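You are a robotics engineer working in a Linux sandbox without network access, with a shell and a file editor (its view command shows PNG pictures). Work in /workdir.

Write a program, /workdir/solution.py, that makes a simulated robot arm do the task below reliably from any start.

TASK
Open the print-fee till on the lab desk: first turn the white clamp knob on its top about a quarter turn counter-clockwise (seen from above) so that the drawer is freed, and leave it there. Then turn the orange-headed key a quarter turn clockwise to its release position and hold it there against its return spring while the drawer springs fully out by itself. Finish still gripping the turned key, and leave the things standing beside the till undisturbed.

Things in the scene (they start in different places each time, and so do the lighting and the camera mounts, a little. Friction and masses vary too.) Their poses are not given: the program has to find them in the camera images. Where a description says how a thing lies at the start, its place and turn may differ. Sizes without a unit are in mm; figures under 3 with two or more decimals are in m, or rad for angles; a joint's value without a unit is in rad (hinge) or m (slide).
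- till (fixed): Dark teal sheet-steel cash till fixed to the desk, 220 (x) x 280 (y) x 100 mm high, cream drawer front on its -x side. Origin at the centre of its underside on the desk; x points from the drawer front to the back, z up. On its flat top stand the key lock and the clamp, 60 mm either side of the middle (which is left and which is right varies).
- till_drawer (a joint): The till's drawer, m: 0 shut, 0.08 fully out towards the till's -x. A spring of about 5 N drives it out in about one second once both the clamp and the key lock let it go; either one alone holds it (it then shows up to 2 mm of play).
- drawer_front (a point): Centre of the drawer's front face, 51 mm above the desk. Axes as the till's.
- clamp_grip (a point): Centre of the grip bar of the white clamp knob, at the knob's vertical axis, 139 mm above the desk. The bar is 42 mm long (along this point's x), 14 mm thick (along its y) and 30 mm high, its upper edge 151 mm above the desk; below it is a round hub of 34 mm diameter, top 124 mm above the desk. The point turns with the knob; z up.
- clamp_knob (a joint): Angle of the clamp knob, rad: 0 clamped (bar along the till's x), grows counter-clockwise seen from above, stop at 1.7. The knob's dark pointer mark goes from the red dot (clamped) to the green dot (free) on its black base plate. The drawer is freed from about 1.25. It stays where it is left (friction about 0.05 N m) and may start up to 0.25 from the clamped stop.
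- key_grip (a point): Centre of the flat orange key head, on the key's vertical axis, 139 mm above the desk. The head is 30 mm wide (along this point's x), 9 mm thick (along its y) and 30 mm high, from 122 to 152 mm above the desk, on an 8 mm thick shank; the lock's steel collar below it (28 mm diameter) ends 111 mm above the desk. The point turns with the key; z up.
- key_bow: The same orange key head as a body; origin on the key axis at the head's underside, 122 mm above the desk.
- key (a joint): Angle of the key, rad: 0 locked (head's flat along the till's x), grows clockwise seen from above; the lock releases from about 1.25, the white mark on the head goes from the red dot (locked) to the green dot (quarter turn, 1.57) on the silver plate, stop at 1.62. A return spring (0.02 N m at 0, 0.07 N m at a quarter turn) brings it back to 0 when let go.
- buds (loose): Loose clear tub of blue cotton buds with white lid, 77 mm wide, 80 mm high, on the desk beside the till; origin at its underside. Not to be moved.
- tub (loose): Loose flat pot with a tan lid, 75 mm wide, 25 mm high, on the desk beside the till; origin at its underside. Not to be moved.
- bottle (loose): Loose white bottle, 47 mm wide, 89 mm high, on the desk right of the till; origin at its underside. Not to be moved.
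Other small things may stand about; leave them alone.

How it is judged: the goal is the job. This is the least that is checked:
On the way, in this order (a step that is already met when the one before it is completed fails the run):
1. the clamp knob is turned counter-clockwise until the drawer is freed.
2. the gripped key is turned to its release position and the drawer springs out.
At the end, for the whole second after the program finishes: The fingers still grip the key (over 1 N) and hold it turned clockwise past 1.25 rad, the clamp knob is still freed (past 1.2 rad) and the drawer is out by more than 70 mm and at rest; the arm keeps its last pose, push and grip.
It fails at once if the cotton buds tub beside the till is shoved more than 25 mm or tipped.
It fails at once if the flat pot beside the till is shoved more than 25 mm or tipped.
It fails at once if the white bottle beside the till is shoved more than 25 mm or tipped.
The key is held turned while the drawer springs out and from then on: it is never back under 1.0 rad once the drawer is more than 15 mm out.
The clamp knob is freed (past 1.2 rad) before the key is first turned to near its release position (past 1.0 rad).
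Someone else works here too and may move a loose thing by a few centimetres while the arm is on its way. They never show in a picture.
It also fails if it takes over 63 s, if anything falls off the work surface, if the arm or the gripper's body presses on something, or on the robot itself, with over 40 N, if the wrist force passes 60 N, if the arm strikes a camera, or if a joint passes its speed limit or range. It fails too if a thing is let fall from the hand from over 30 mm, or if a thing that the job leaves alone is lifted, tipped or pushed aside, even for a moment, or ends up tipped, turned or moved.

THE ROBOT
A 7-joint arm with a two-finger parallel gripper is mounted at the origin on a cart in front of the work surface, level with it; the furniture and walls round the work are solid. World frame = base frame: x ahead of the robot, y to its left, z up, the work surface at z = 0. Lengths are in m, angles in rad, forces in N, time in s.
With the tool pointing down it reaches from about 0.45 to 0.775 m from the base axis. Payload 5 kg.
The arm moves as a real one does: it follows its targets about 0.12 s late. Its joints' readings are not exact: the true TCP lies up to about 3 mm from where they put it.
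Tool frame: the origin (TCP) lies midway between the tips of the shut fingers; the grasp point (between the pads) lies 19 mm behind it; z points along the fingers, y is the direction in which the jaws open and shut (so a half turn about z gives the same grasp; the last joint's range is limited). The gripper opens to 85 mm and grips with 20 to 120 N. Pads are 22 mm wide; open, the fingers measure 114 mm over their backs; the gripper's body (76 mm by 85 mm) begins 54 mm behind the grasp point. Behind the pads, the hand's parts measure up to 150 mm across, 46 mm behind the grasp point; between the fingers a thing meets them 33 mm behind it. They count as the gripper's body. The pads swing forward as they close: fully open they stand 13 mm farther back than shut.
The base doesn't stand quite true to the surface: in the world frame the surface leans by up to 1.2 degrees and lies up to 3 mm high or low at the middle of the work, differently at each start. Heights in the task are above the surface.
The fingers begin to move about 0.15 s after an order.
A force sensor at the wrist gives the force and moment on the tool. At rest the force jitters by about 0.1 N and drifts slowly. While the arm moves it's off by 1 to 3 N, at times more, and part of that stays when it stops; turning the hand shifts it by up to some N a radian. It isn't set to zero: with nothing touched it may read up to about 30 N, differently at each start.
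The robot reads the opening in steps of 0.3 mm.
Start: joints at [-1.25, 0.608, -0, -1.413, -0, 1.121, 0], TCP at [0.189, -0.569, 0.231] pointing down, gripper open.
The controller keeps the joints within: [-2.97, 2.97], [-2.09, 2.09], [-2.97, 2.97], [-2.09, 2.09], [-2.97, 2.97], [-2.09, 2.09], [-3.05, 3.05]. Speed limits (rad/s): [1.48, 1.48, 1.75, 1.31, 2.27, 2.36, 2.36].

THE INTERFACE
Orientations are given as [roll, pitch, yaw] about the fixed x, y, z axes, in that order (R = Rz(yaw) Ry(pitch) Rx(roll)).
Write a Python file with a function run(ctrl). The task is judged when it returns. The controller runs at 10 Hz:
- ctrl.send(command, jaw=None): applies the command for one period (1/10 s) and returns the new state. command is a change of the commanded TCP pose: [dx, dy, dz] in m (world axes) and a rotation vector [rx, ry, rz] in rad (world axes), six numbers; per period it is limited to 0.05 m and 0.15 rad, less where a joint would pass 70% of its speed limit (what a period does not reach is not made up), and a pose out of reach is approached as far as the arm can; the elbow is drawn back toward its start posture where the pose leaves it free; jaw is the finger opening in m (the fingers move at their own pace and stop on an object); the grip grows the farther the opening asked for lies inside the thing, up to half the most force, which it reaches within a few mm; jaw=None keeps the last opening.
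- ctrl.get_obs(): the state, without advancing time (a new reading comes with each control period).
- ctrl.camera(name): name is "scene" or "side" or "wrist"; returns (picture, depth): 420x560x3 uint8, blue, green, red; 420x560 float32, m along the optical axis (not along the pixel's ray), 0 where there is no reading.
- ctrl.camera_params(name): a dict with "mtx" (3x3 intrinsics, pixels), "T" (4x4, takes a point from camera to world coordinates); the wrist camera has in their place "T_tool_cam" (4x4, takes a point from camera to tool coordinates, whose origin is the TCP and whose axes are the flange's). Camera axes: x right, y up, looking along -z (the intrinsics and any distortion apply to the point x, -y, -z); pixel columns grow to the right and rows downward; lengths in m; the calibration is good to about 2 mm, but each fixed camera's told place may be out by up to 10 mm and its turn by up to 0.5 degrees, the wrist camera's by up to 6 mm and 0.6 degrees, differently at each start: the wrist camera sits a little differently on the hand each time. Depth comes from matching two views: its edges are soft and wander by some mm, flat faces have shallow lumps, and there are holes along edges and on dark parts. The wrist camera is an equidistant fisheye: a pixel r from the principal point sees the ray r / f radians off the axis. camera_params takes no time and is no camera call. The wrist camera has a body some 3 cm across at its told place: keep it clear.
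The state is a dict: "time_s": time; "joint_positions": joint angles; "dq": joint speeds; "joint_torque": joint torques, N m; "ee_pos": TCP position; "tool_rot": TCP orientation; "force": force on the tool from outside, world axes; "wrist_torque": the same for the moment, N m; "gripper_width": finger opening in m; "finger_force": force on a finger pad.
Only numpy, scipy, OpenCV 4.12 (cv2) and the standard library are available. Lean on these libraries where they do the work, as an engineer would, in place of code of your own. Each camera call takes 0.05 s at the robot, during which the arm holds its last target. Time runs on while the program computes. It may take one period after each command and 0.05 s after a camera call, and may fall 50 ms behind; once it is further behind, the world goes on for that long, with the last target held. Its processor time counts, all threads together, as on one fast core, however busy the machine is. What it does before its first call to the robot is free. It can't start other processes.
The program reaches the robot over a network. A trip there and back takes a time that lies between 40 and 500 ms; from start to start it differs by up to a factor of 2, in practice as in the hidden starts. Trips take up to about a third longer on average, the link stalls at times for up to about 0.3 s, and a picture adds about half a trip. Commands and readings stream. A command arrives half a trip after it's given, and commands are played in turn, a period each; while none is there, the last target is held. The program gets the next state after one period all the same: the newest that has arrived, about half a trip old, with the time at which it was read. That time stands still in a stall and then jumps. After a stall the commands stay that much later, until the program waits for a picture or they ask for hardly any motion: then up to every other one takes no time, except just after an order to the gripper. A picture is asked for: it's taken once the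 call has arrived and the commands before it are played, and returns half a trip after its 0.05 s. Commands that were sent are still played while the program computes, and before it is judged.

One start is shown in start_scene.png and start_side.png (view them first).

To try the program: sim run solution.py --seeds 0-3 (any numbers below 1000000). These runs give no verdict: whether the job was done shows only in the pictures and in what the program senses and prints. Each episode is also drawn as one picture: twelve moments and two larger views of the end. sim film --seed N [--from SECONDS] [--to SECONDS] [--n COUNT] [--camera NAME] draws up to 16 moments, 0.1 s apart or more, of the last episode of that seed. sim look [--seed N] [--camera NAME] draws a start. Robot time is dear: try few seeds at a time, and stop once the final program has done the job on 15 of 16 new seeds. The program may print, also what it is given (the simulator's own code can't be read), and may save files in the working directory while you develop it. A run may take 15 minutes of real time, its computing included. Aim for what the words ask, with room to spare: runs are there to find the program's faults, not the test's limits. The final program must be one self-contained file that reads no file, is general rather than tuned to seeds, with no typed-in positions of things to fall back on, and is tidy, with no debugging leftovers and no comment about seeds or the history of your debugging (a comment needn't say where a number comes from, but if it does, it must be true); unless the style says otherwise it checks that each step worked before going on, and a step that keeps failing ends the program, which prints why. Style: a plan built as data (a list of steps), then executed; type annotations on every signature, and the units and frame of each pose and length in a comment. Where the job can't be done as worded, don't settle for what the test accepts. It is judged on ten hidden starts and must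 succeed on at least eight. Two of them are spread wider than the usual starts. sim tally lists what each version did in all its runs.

View /workdir/start_scene.png

View /workdir/start_side.png

```bash
cd /workdir; ls -la; sim --help; sim run --help; sim look --help; sim film --help; python3 -V; nproc
```

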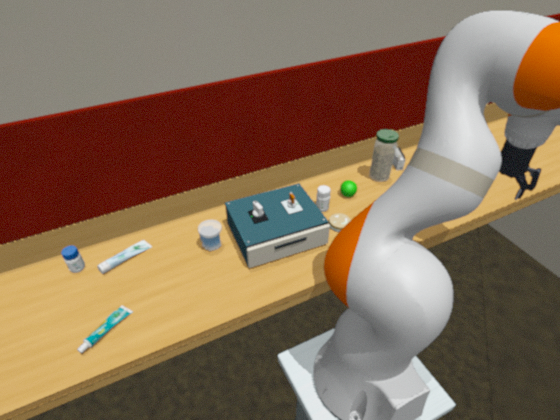

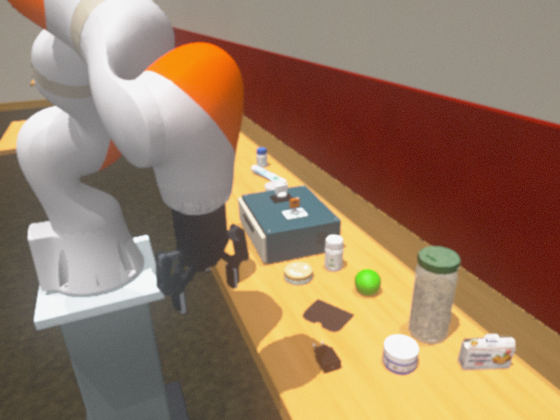

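```text
total 752
drwxr-xr-x  3 agent agent   4096 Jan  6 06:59 .
drwxr-xr-x 23 root  root    4096 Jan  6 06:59 ..
drwxr-xr-x  2 agent agent   4096 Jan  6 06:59 pics
-rw-r--r--  1 agent agent 383643 Jan  1  1970 start_scene.png
-rw-r--r--  1 agent agent 368916 Jan  1  1970 start_side.png
usage: sim [-h] {run,look,film,tally} ...

positional arguments:
  {run,look,film,tally}

options:
  -h, --help            show this help message and exit
usage: sim run [-h] [--seeds SEEDS] [--film] program

positional arguments:
  program

options:
  -h, --help     show this help message and exit
  --seeds SEEDS
  --film
usage: sim look [-h] [--seed SEED] [--camera CAMERA]

options:
  -h, --help       show this help message and exit
  --seed SEED
  --camera CAMERA
usage: sim film [-h] [--seed SEED] [--from START] [--to STOP] [--n N]
                [--camera CAMERA]

options:
  -h, --help       show this help message and exit
  --seed SEED
  --from START
  --to STOP
  --n N
  --camera CAMERA
Python 3.13.15
4
```

```bash
cd /workdir; mkdir -p dev; cat > dev/cap.py <<'E'
import numpy as np, pickle, time, os
def run(ctrl):
    o=ctrl.get_obs(); print(o)
    d={'obs':o}
    for n in ('scene','side','wrist'):
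        d[n]=(ctrl.camera(n),ctrl.camera_params(n)); print(n,d[n][1],ctrl.get_obs()['time_s'])
    k=len([f for f in os.listdir('/workdir/dev') if f.startswith('cap_')])
    pickle.dump(d,open(f'/workdir/dev/cap_{k}.pkl','wb'))
E
sim run dev/cap.py --seeds 0; ls dev pics; for s in 1 2 3 4 5 6; do sim look --seed $s; done; sim tally
```

```text
seed 0: ran (1.71 s)
  peaks (forces smoothed over 0.04 s; joint_speed as a share of its limit): {'wrist_N': 0.03, 'joint_speed': 0.0}
  printed:
    {'time_s': 0.0, 'joint_positions': array([-1.25000414e+00,  6.07797893e-01,  8.16158842e-06, -1.41319799e+00,
           -1.07855362e-07,  1.12058766e+00,  7.80633581e-06]), 'dq': array([-0.00158   , -0.00083856, -0.00144434, -0.0003792 ,  0.00070595,
            0.00234335,  0.00030059]), 'joint_torque': array([-2.28692330e-01, -5.77876934e+01, -5.55941694e-01,  2.40689761e+01,
           -6.59368776e-01, -3.78482115e-02,  6.62958282e-02]), 'ee_pos': array([ 0.18919305, -0.569383  ,  0.23132308]), 'tool_rot': array([-3.14158809e+00, -9.11158698e-06, -1.25000520e+00]), 'force': array([ 2.3395362 ,  4.3519461 , -7.28028262]), 'wrist_torque': array([ 0.14468913, -0.01028619,  0.03899149]), 'finger_force': 0.0, 'gripper_width': 0.08534}
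    scene {'mtx': array([[390.75635015,   0.        , 272.7935301 ],
           [  0.        , 390.75635015, 211.37253219],
           [  0.        ,   0.        ,   1.        ]]), 'T': array([[-0.46872417,  0.58001205, -0.66624595, -0.30720472],
           [-0.88272087, -0.33588917,  0.32860664,  0.36224234],
           [-0.03318899,  0.74213509,  0.66942812,  0.92826024],
           [ 0.        ,  0.        ,  0.        ,  1.        ]])} 0.1083
    side {'mtx': array([[435.46655299,   0.        , 281.9092787 ],
           [  0.        , 435.46655299, 208.08793333],
           [  0.        ,   0.        ,   1.        ]]), 'T': array([[ 0.9247272 ,  0.17884481, -0.33599722,  0.08951877],
           [-0.37948292,  0.36469074, -0.85029017, -1.14886826],
           [-0.02953491,  0.91379166,  0.405108  ,  0.63878653],
           [ 0.        ,  0.        ,  0.        ,  1.        ]])} 0.2333
    wrist {'mtx': array([[325.1922621 ,   0.        , 276.94868213],
           [  0.        , 325.1922621 , 211.76337043],
           [  0.        ,   0.        ,   1.        ]]), 'T_tool_cam': array([[ 4.35656434e-04,  9.47543570e-01,  3.19626332e-01,
             8.22530379e-02],
           [ 9.99999047e-01,  5.95758948e-06, -1.38067815e-03,
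            -9.38101219e-03],
           [-1.31015691e-03,  3.19626629e-01, -9.47542665e-01,
            -1.41997638e-01],
           [ 0.00000000e+00,  0.00000000e+00,  0.00000000e+00,
             1.00000000e+00]])} 0.375
1 run
dev:
cap.py
cap_0.pkl

pics:
picture: /workdir/pics/look_1.png
picture: /workdir/pics/look_2.png
picture: /workdir/pics/look_3.png
picture: /workdir/pics/look_4.png
picture: /workdir/pics/look_5.png
picture: /workdir/pics/look_6.png
version 1, dev/cap.py: 1 runs, on seeds 0; peak wrist force 0 N, highest fall 0 mm, largest shift of a thing to be left alone 0 mm
The program as it stands hasn't run.
```

```bash
cd /workdir; python3 -c "
import cv2,numpy as np,pickle
I=[cv2.imread(f'pics/look_{i}.png') for i in range(1,7)];print(I[0].shape)
cv2.imwrite('dev/m.png',np.vstack([np.hstack(I[:3]),np.hstack(I[3:])]))
d=pickle.load(open('dev/cap_0.pkl','rb'))
R=[]
for n in ('scene','side','wrist'):
    im,dp=d[n][0]
    R.append(np.vstack([im,cv2.applyColorMap(np.uint8(np.clip(dp/(2 if n!='wrist' else 1),0,1)*255),cv2.COLORMAP_TURBO)]))
cv2.imwrite('dev/m2.png',np.hstack(R))
"
```

View /workdir/dev/m.png

View /workdir/dev/m2.png

```text
(420, 560, 3)
```

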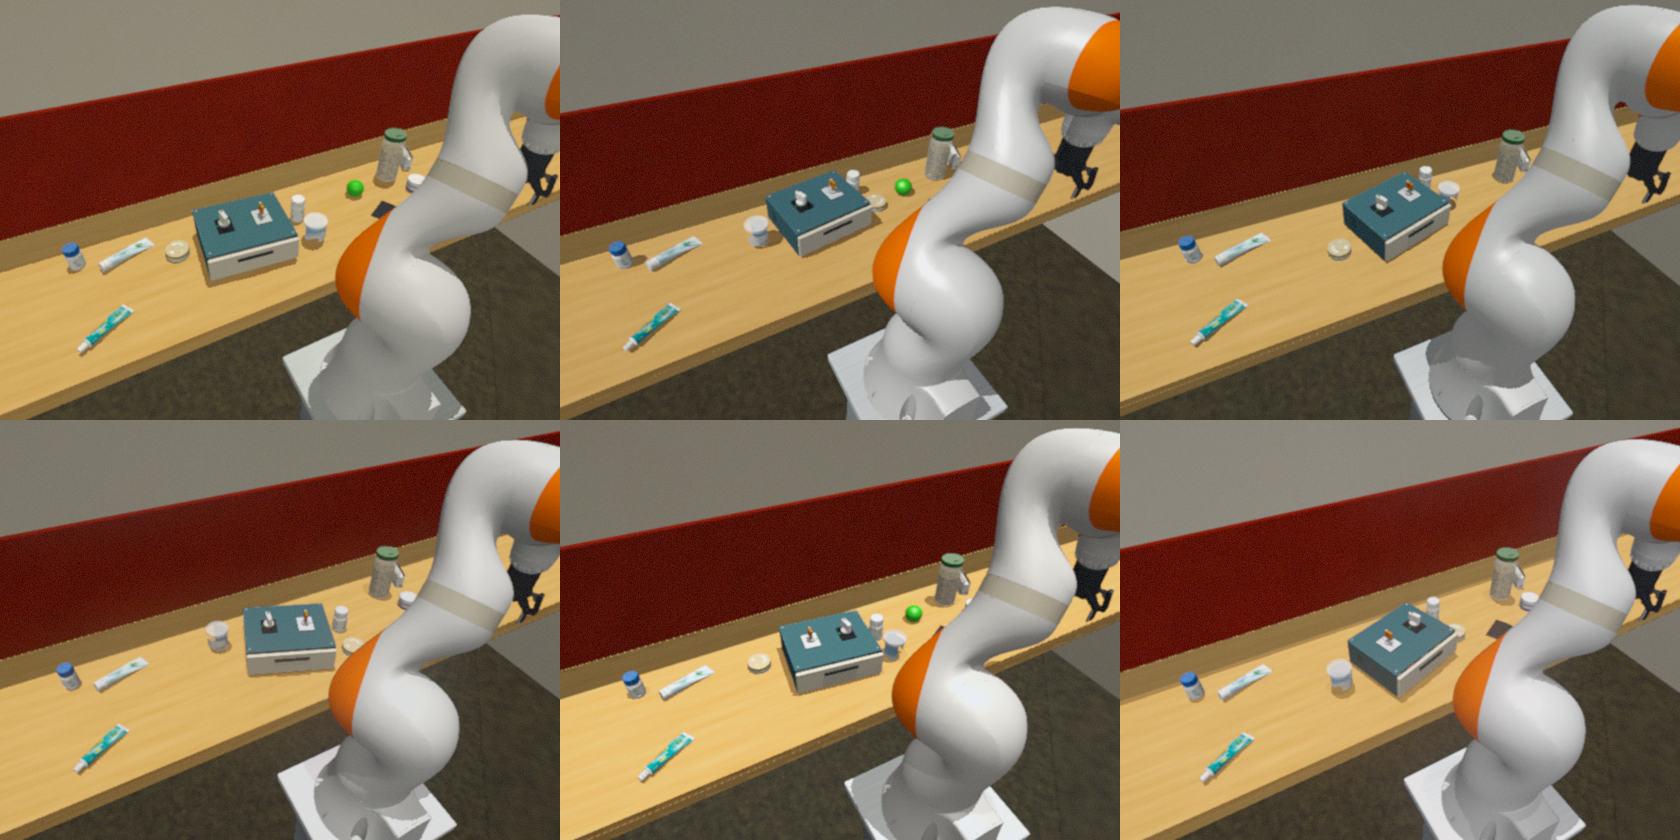

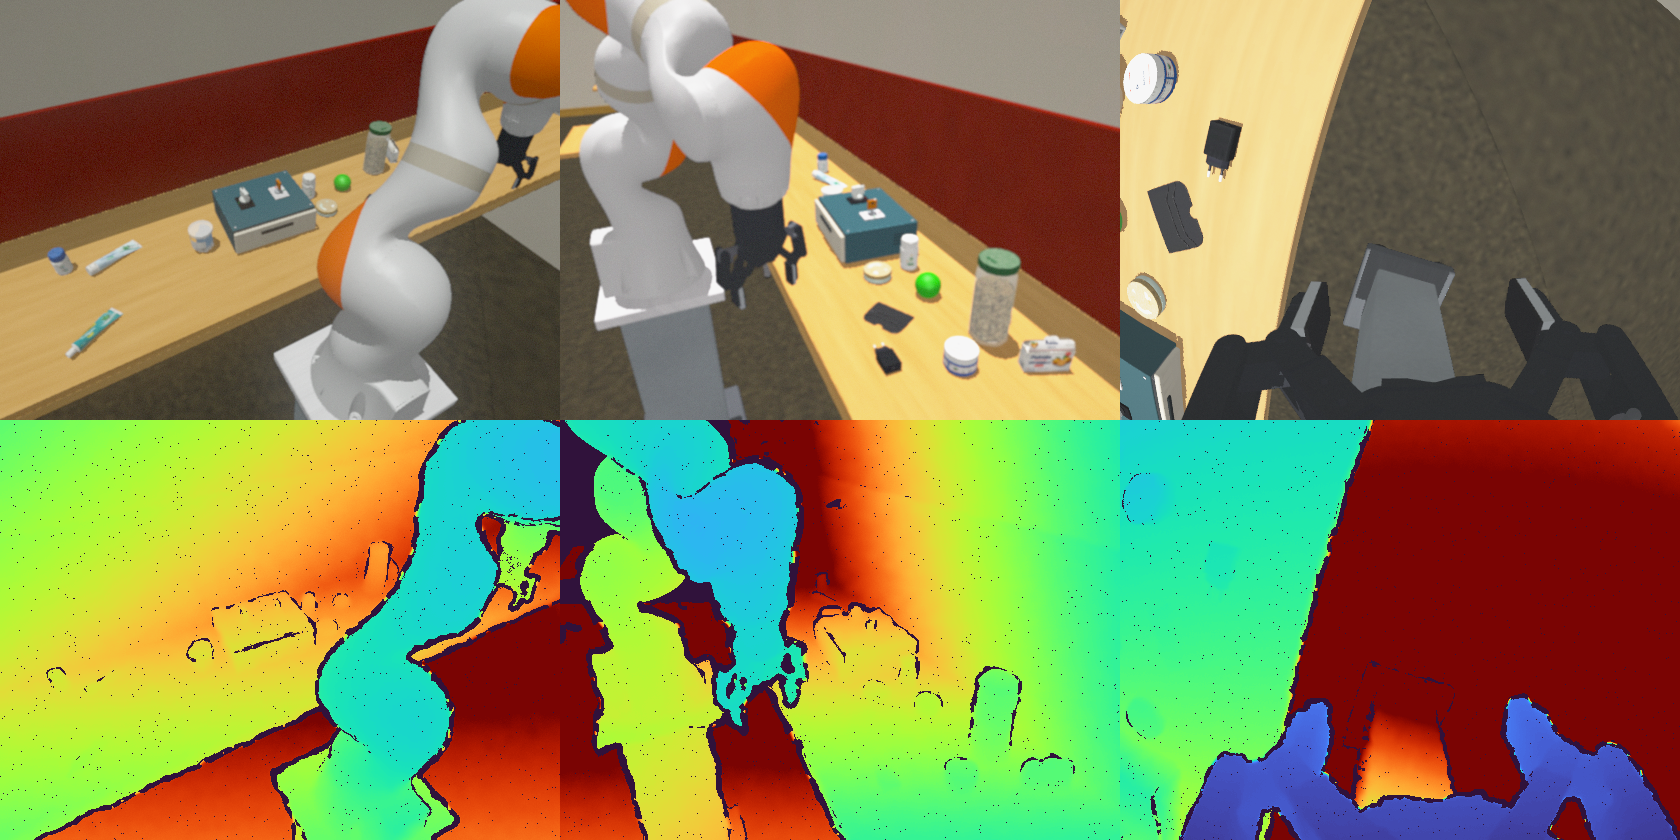

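```bash
cd /workdir; cat > dev/a.py <<'E'
import cv2,numpy as np,pickle
d=pickle.load(open('dev/cap_0.pkl','rb'))
out=[]
for n in ('scene','side'):
    (im,dp),p=d[n];K=p['mtx'];T=p['T']
    v,u=np.mgrid[:420,:560]
    P=np.stack([(u-K[0,2])/K[0,0]*dp,-(v-K[1,2])/K[1,1]*dp,-dp],-1)@T[:3,:3].T+T[:3,3]
    hsv=cv2.cvtColor(im,cv2.COLOR_BGR2HSV)
    m=(hsv[...,0]>80)&(hsv[...,0]<110)&(hsv[...,1]>60)&(dp>0)&(abs(P[...,2]-.1)<.02)
    print(m.sum(),np.percentile(P[m],[2,50,98],axis=0),np.percentile(hsv[m],[2,50,98],axis=0),cv2.minAreaRect(np.float32(P[m][:,:2])))
    c=np.zeros((800,500,3),np.uint8); ok=(dp>0)&(P[...,2]>-.05)&(P[...,2]<.3)
    Q=P[ok];C=im[ok];o=np.argsort(Q[:,2])
    for q,cc in zip(Q[o],C[o]): cv2.circle(c,(int((q[0]-.1)*500),int(400-q[1]*500)),1,cc.tolist(),-1)
    out.append(c)
    for lo in (.12,.16,.18,.2,.22):
        k=(dp>0)&(P[...,2]>lo)&(P[...,0]>.45)&(P[...,0]<.8)&(abs(P[...,1])<.7)&(P[...,2]<.4); print(lo,k.sum(),P[k].mean(0) if k.any() else '')
cv2.imwrite('dev/m.png',np.hstack(out))
E
python3 dev/a.py
```

View /workdir/dev/m.png

```text
2825 [[ 0.49644381 -0.17324359  0.08449542]
 [ 0.57756874 -0.02937298  0.09976391]
 [ 0.70503665  0.58884133  0.10703037]] [[ 92.  64. 106.]
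 [ 95.  81. 115.]
 [108. 125. 172.]] ((0.6279438138008118, 0.21235352754592896), (0.8028188347816467, 0.2259562611579895), 85.33740234375)
0.12 31608 [0.76786408 0.08414887 0.26507229]
0.16 27416 [0.76922247 0.08459086 0.28417135]
0.18 25320 [0.76976316 0.08592763 0.29362132]
0.2 23210 [0.77039163 0.08765853 0.3030574 ]
0.22 21074 [0.77053444 0.08500808 0.31247919]
2334 [[ 0.49540471 -0.1840137   0.08144802]
 [ 0.57298011 -0.09935573  0.09538146]
 [ 0.70517918  0.09787341  0.10093214]] [[ 94.  74.  85.]
 [ 96. 106. 143.]
 [ 98. 113. 150.]] ((0.6247578859329224, 0.20263980329036713), (0.7855446934700012, 0.2271672785282135), 86.6239013671875)
0.12 32648 [ 0.76469373 -0.31869906  0.26073918]
0.16 27932 [ 0.76806769 -0.31634898  0.28107835]
0.18 25439 [ 0.76981872 -0.31303771  0.29192806]
0.2 22905 [ 0.77212013 -0.30874163  0.30333297]
0.22 20842 [ 0.77208114 -0.30845774  0.3125681 ]
```

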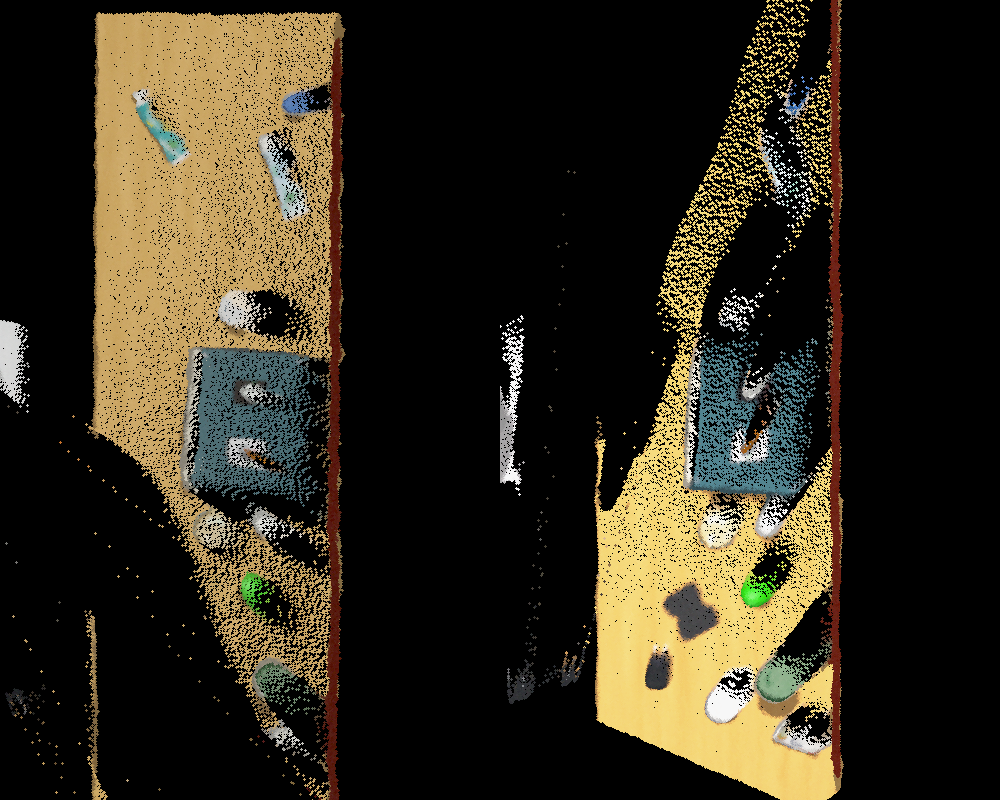

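```bash
cd /workdir; cat > dev/cap2.py <<'E'
import numpy as np, pickle, time, os, cv2
from scipy.spatial.transform import Rotation as Ro
def run(ctrl):
    o=ctrl.get_obs(); d={'views':[], 'log':[]}
    (im,dp),p=ctrl.camera('scene'),ctrl.camera_params('scene'); d['scene']=((im,dp),p)
    K=p['mtx'];T=p['T'];v,u=np.mgrid[:420,:560]
    P=np.stack([(u-K[0,2])/K[0,0]*dp,-(v-K[1,2])/K[1,1]*dp,-dp],-1)@T[:3,:3].T+T[:3,3]
    hsv=cv2.cvtColor(im,cv2.COLOR_BGR2HSV)
    m=(hsv[...,0]>80)&(hsv[...,0]<110)&(hsv[...,1]>50)&(dp>0)&(abs(P[...,2]-.1)<.025)
    n,l,s,_=cv2.connectedComponentsWithStats(np.uint8(m)); m=l==1+np.argmax(s[1:,4])
    r=cv2.minAreaRect(np.float32(P[m][:,:2])); print(r); c=np.array(r[0])
    st={'p':o['ee_pos'].copy(),'y':o['tool_rot'][2]}
    def go(p,y,jaw=None):
        p=np.array(p);dp=p-st['p'];dy=y-st['y']
        n=int(np.ceil(1.5*max(np.linalg.norm(dp)/.035,abs(dy)/.13,2)))
        t=np.linspace(0,1,n+1);s=np.diff(3*t*t-2*t**3)
        for k in list(s)+[0]*4: d['log'].append(ctrl.send(np.r_[dp*k,0,0,dy*k],jaw))
        st['p']=p;st['y']=y
    def snap():
        t0=ctrl.get_obs()['time_s'];a=ctrl.camera('wrist');o=ctrl.get_obs();d['views'].append((a,o))
        print(t0,o['time_s'],(o['ee_pos']-st['p']).round(4),o['tool_rot'].round(4),st['y'],o['force'].round(1),o['joint_positions'].round(2),abs(o['dq']).max().round(3))
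    d['wp']=ctrl.camera_params('wrist')
    go([.42,-.42,.30],-1.4);go([*c,.27],-np.pi/2);snap()
    go([*c,.21],-np.pi/2);snap();go([*c,.21],0);snap();go([*c,.21],np.pi/2);snap()
    go([*c,.21],np.pi/2,0.04);snap();go([*c,.21],np.pi/2,0.0);go([*c,.21],np.pi/2,0.0);snap()
    k=len([f for f in os.listdir('/workdir/dev') if f.startswith('w_')])
    pickle.dump(d,open(f'/workdir/dev/w_{k}.pkl','wb'))
E
sim run dev/cap2.py --seeds 3; sim run dev/cap2.py --seeds 5;  python3 -c "
import cv2,numpy as np,pickle
R=[]
for k in (0,1):
  d=pickle.load(open(f'dev/w_{k}.pkl','rb'))
  V=[v[0][0] for v in d['views']]
  R+=[np.hstack(V[:3]),np.hstack(V[3:])]
cv2.imwrite('dev/m.png',np.vstack(R))
"
```

View /workdir/dev/m.png

```text
seed 3: ran (13.94 s)
  peaks (forces smoothed over 0.04 s; joint_speed as a share of its limit): {'wrist_N': 2.96, 'joint_speed': 0.49}
  printed:
    ((0.5989676713943481, -0.046581268310546875), (0.24288372695446014, 0.31454387307167053), 16.736431121826172)
    4.0333 4.2 [0. 0. 0.] [-3.1416  0.     -1.5708] -1.5707963267948966 [ 2.1 -0.1  0.1] [-0.12  0.57  0.07 -1.37 -0.04  1.2   1.52] 0.016
    4.9083 5.0917 [-0. -0.  0.] [-3.1416  0.     -1.5708] -1.5707963267948966 [2.  0.  0.2] [-0.11  0.63  0.05 -1.43 -0.03  1.08  1.52] 0.011
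    7.3167 7.6417 [-0. -0. -0.] [-3.1416  0.     -0.    ] 0 [ 1.7 -0.2 -0.1] [-0.23  0.64  0.24 -1.43 -0.16  1.09  0.03] 0.045
    9.9417 10.125 [-0.  0. -0.] [-3.1416  0.      1.5708] 1.5707963267948966 [ 1.8 -0.3  0.1] [-0.29  0.65  0.32 -1.43 -0.22  1.09 -1.5 ] 0.068
    10.825 10.9917 [-0.  0. -0.] [-3.1416  0.      1.5708] 1.5707963267948966 [ 1.7 -0.3  0. ] [-0.24  0.64  0.25 -1.43 -0.17  1.09 -1.53] 0.054
    12.3917 12.6 [-0.  0.  0.] [-3.1416  0.      1.5708] 1.5707963267948966 [ 1.7 -0.2  0.3] [-0.17  0.64  0.15 -1.43 -0.1   1.08 -1.58] 0.035
seed 3 drawn, picture: /workdir/pics/film_2_3.png
1 run
seed 5: ran (13.88 s)
  peaks (forces smoothed over 0.04 s; joint_speed as a share of its limit): {'wrist_N': 2.95, 'joint_speed': 0.49}
  printed:
    ((0.5837796926498413, 0.0009624511003494263), (0.2855360805988312, 0.23995068669319153), 82.02388763427734)
    4.225 4.3833 [-0. -0. -0.] [-3.1416  0.     -1.5708] -1.5707963267948966 [ 1.1 -5.4 -0.9] [-0.05  0.54  0.08 -1.43 -0.04  1.18  1.6 ] 0.022
    5.0833 5.2417 [0. 0. 0.] [-3.1416  0.     -1.5708] -1.5707963267948966 [ 1.1 -5.2 -0.9] [-0.04  0.6   0.06 -1.49 -0.04  1.05  1.6 ] 0.014
    7.55 7.6917 [-0.  0. -0.] [-3.1416  0.     -0.    ] 0 [ 0.6 -5.6 -1.2] [-0.17  0.61  0.25 -1.49 -0.16  1.06  0.12] 0.065
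    10.0 10.1583 [-0.  0. -0.] [-3.1416  0.      1.5708] 1.5707963267948966 [ 1.3 -5.9 -1. ] [-0.22  0.62  0.33 -1.49 -0.21  1.07 -1.42] 0.069
    10.85 10.9917 [-0.  0. -0.] [-3.1416  0.      1.5708] 1.5707963267948966 [ 1.4 -6.  -0.9] [-0.17  0.61  0.25 -1.49 -0.17  1.06 -1.45] 0.075
    12.4 12.55 [-0. -0. -0.] [-3.1416  0.      1.5708] 1.5707963267948966 [ 1.4 -6.  -1.1] [-0.1   0.6   0.15 -1.49 -0.1   1.06 -1.5 ] 0.039
seed 5 drawn, picture: /workdir/pics/film_3_5.png
1 run
```

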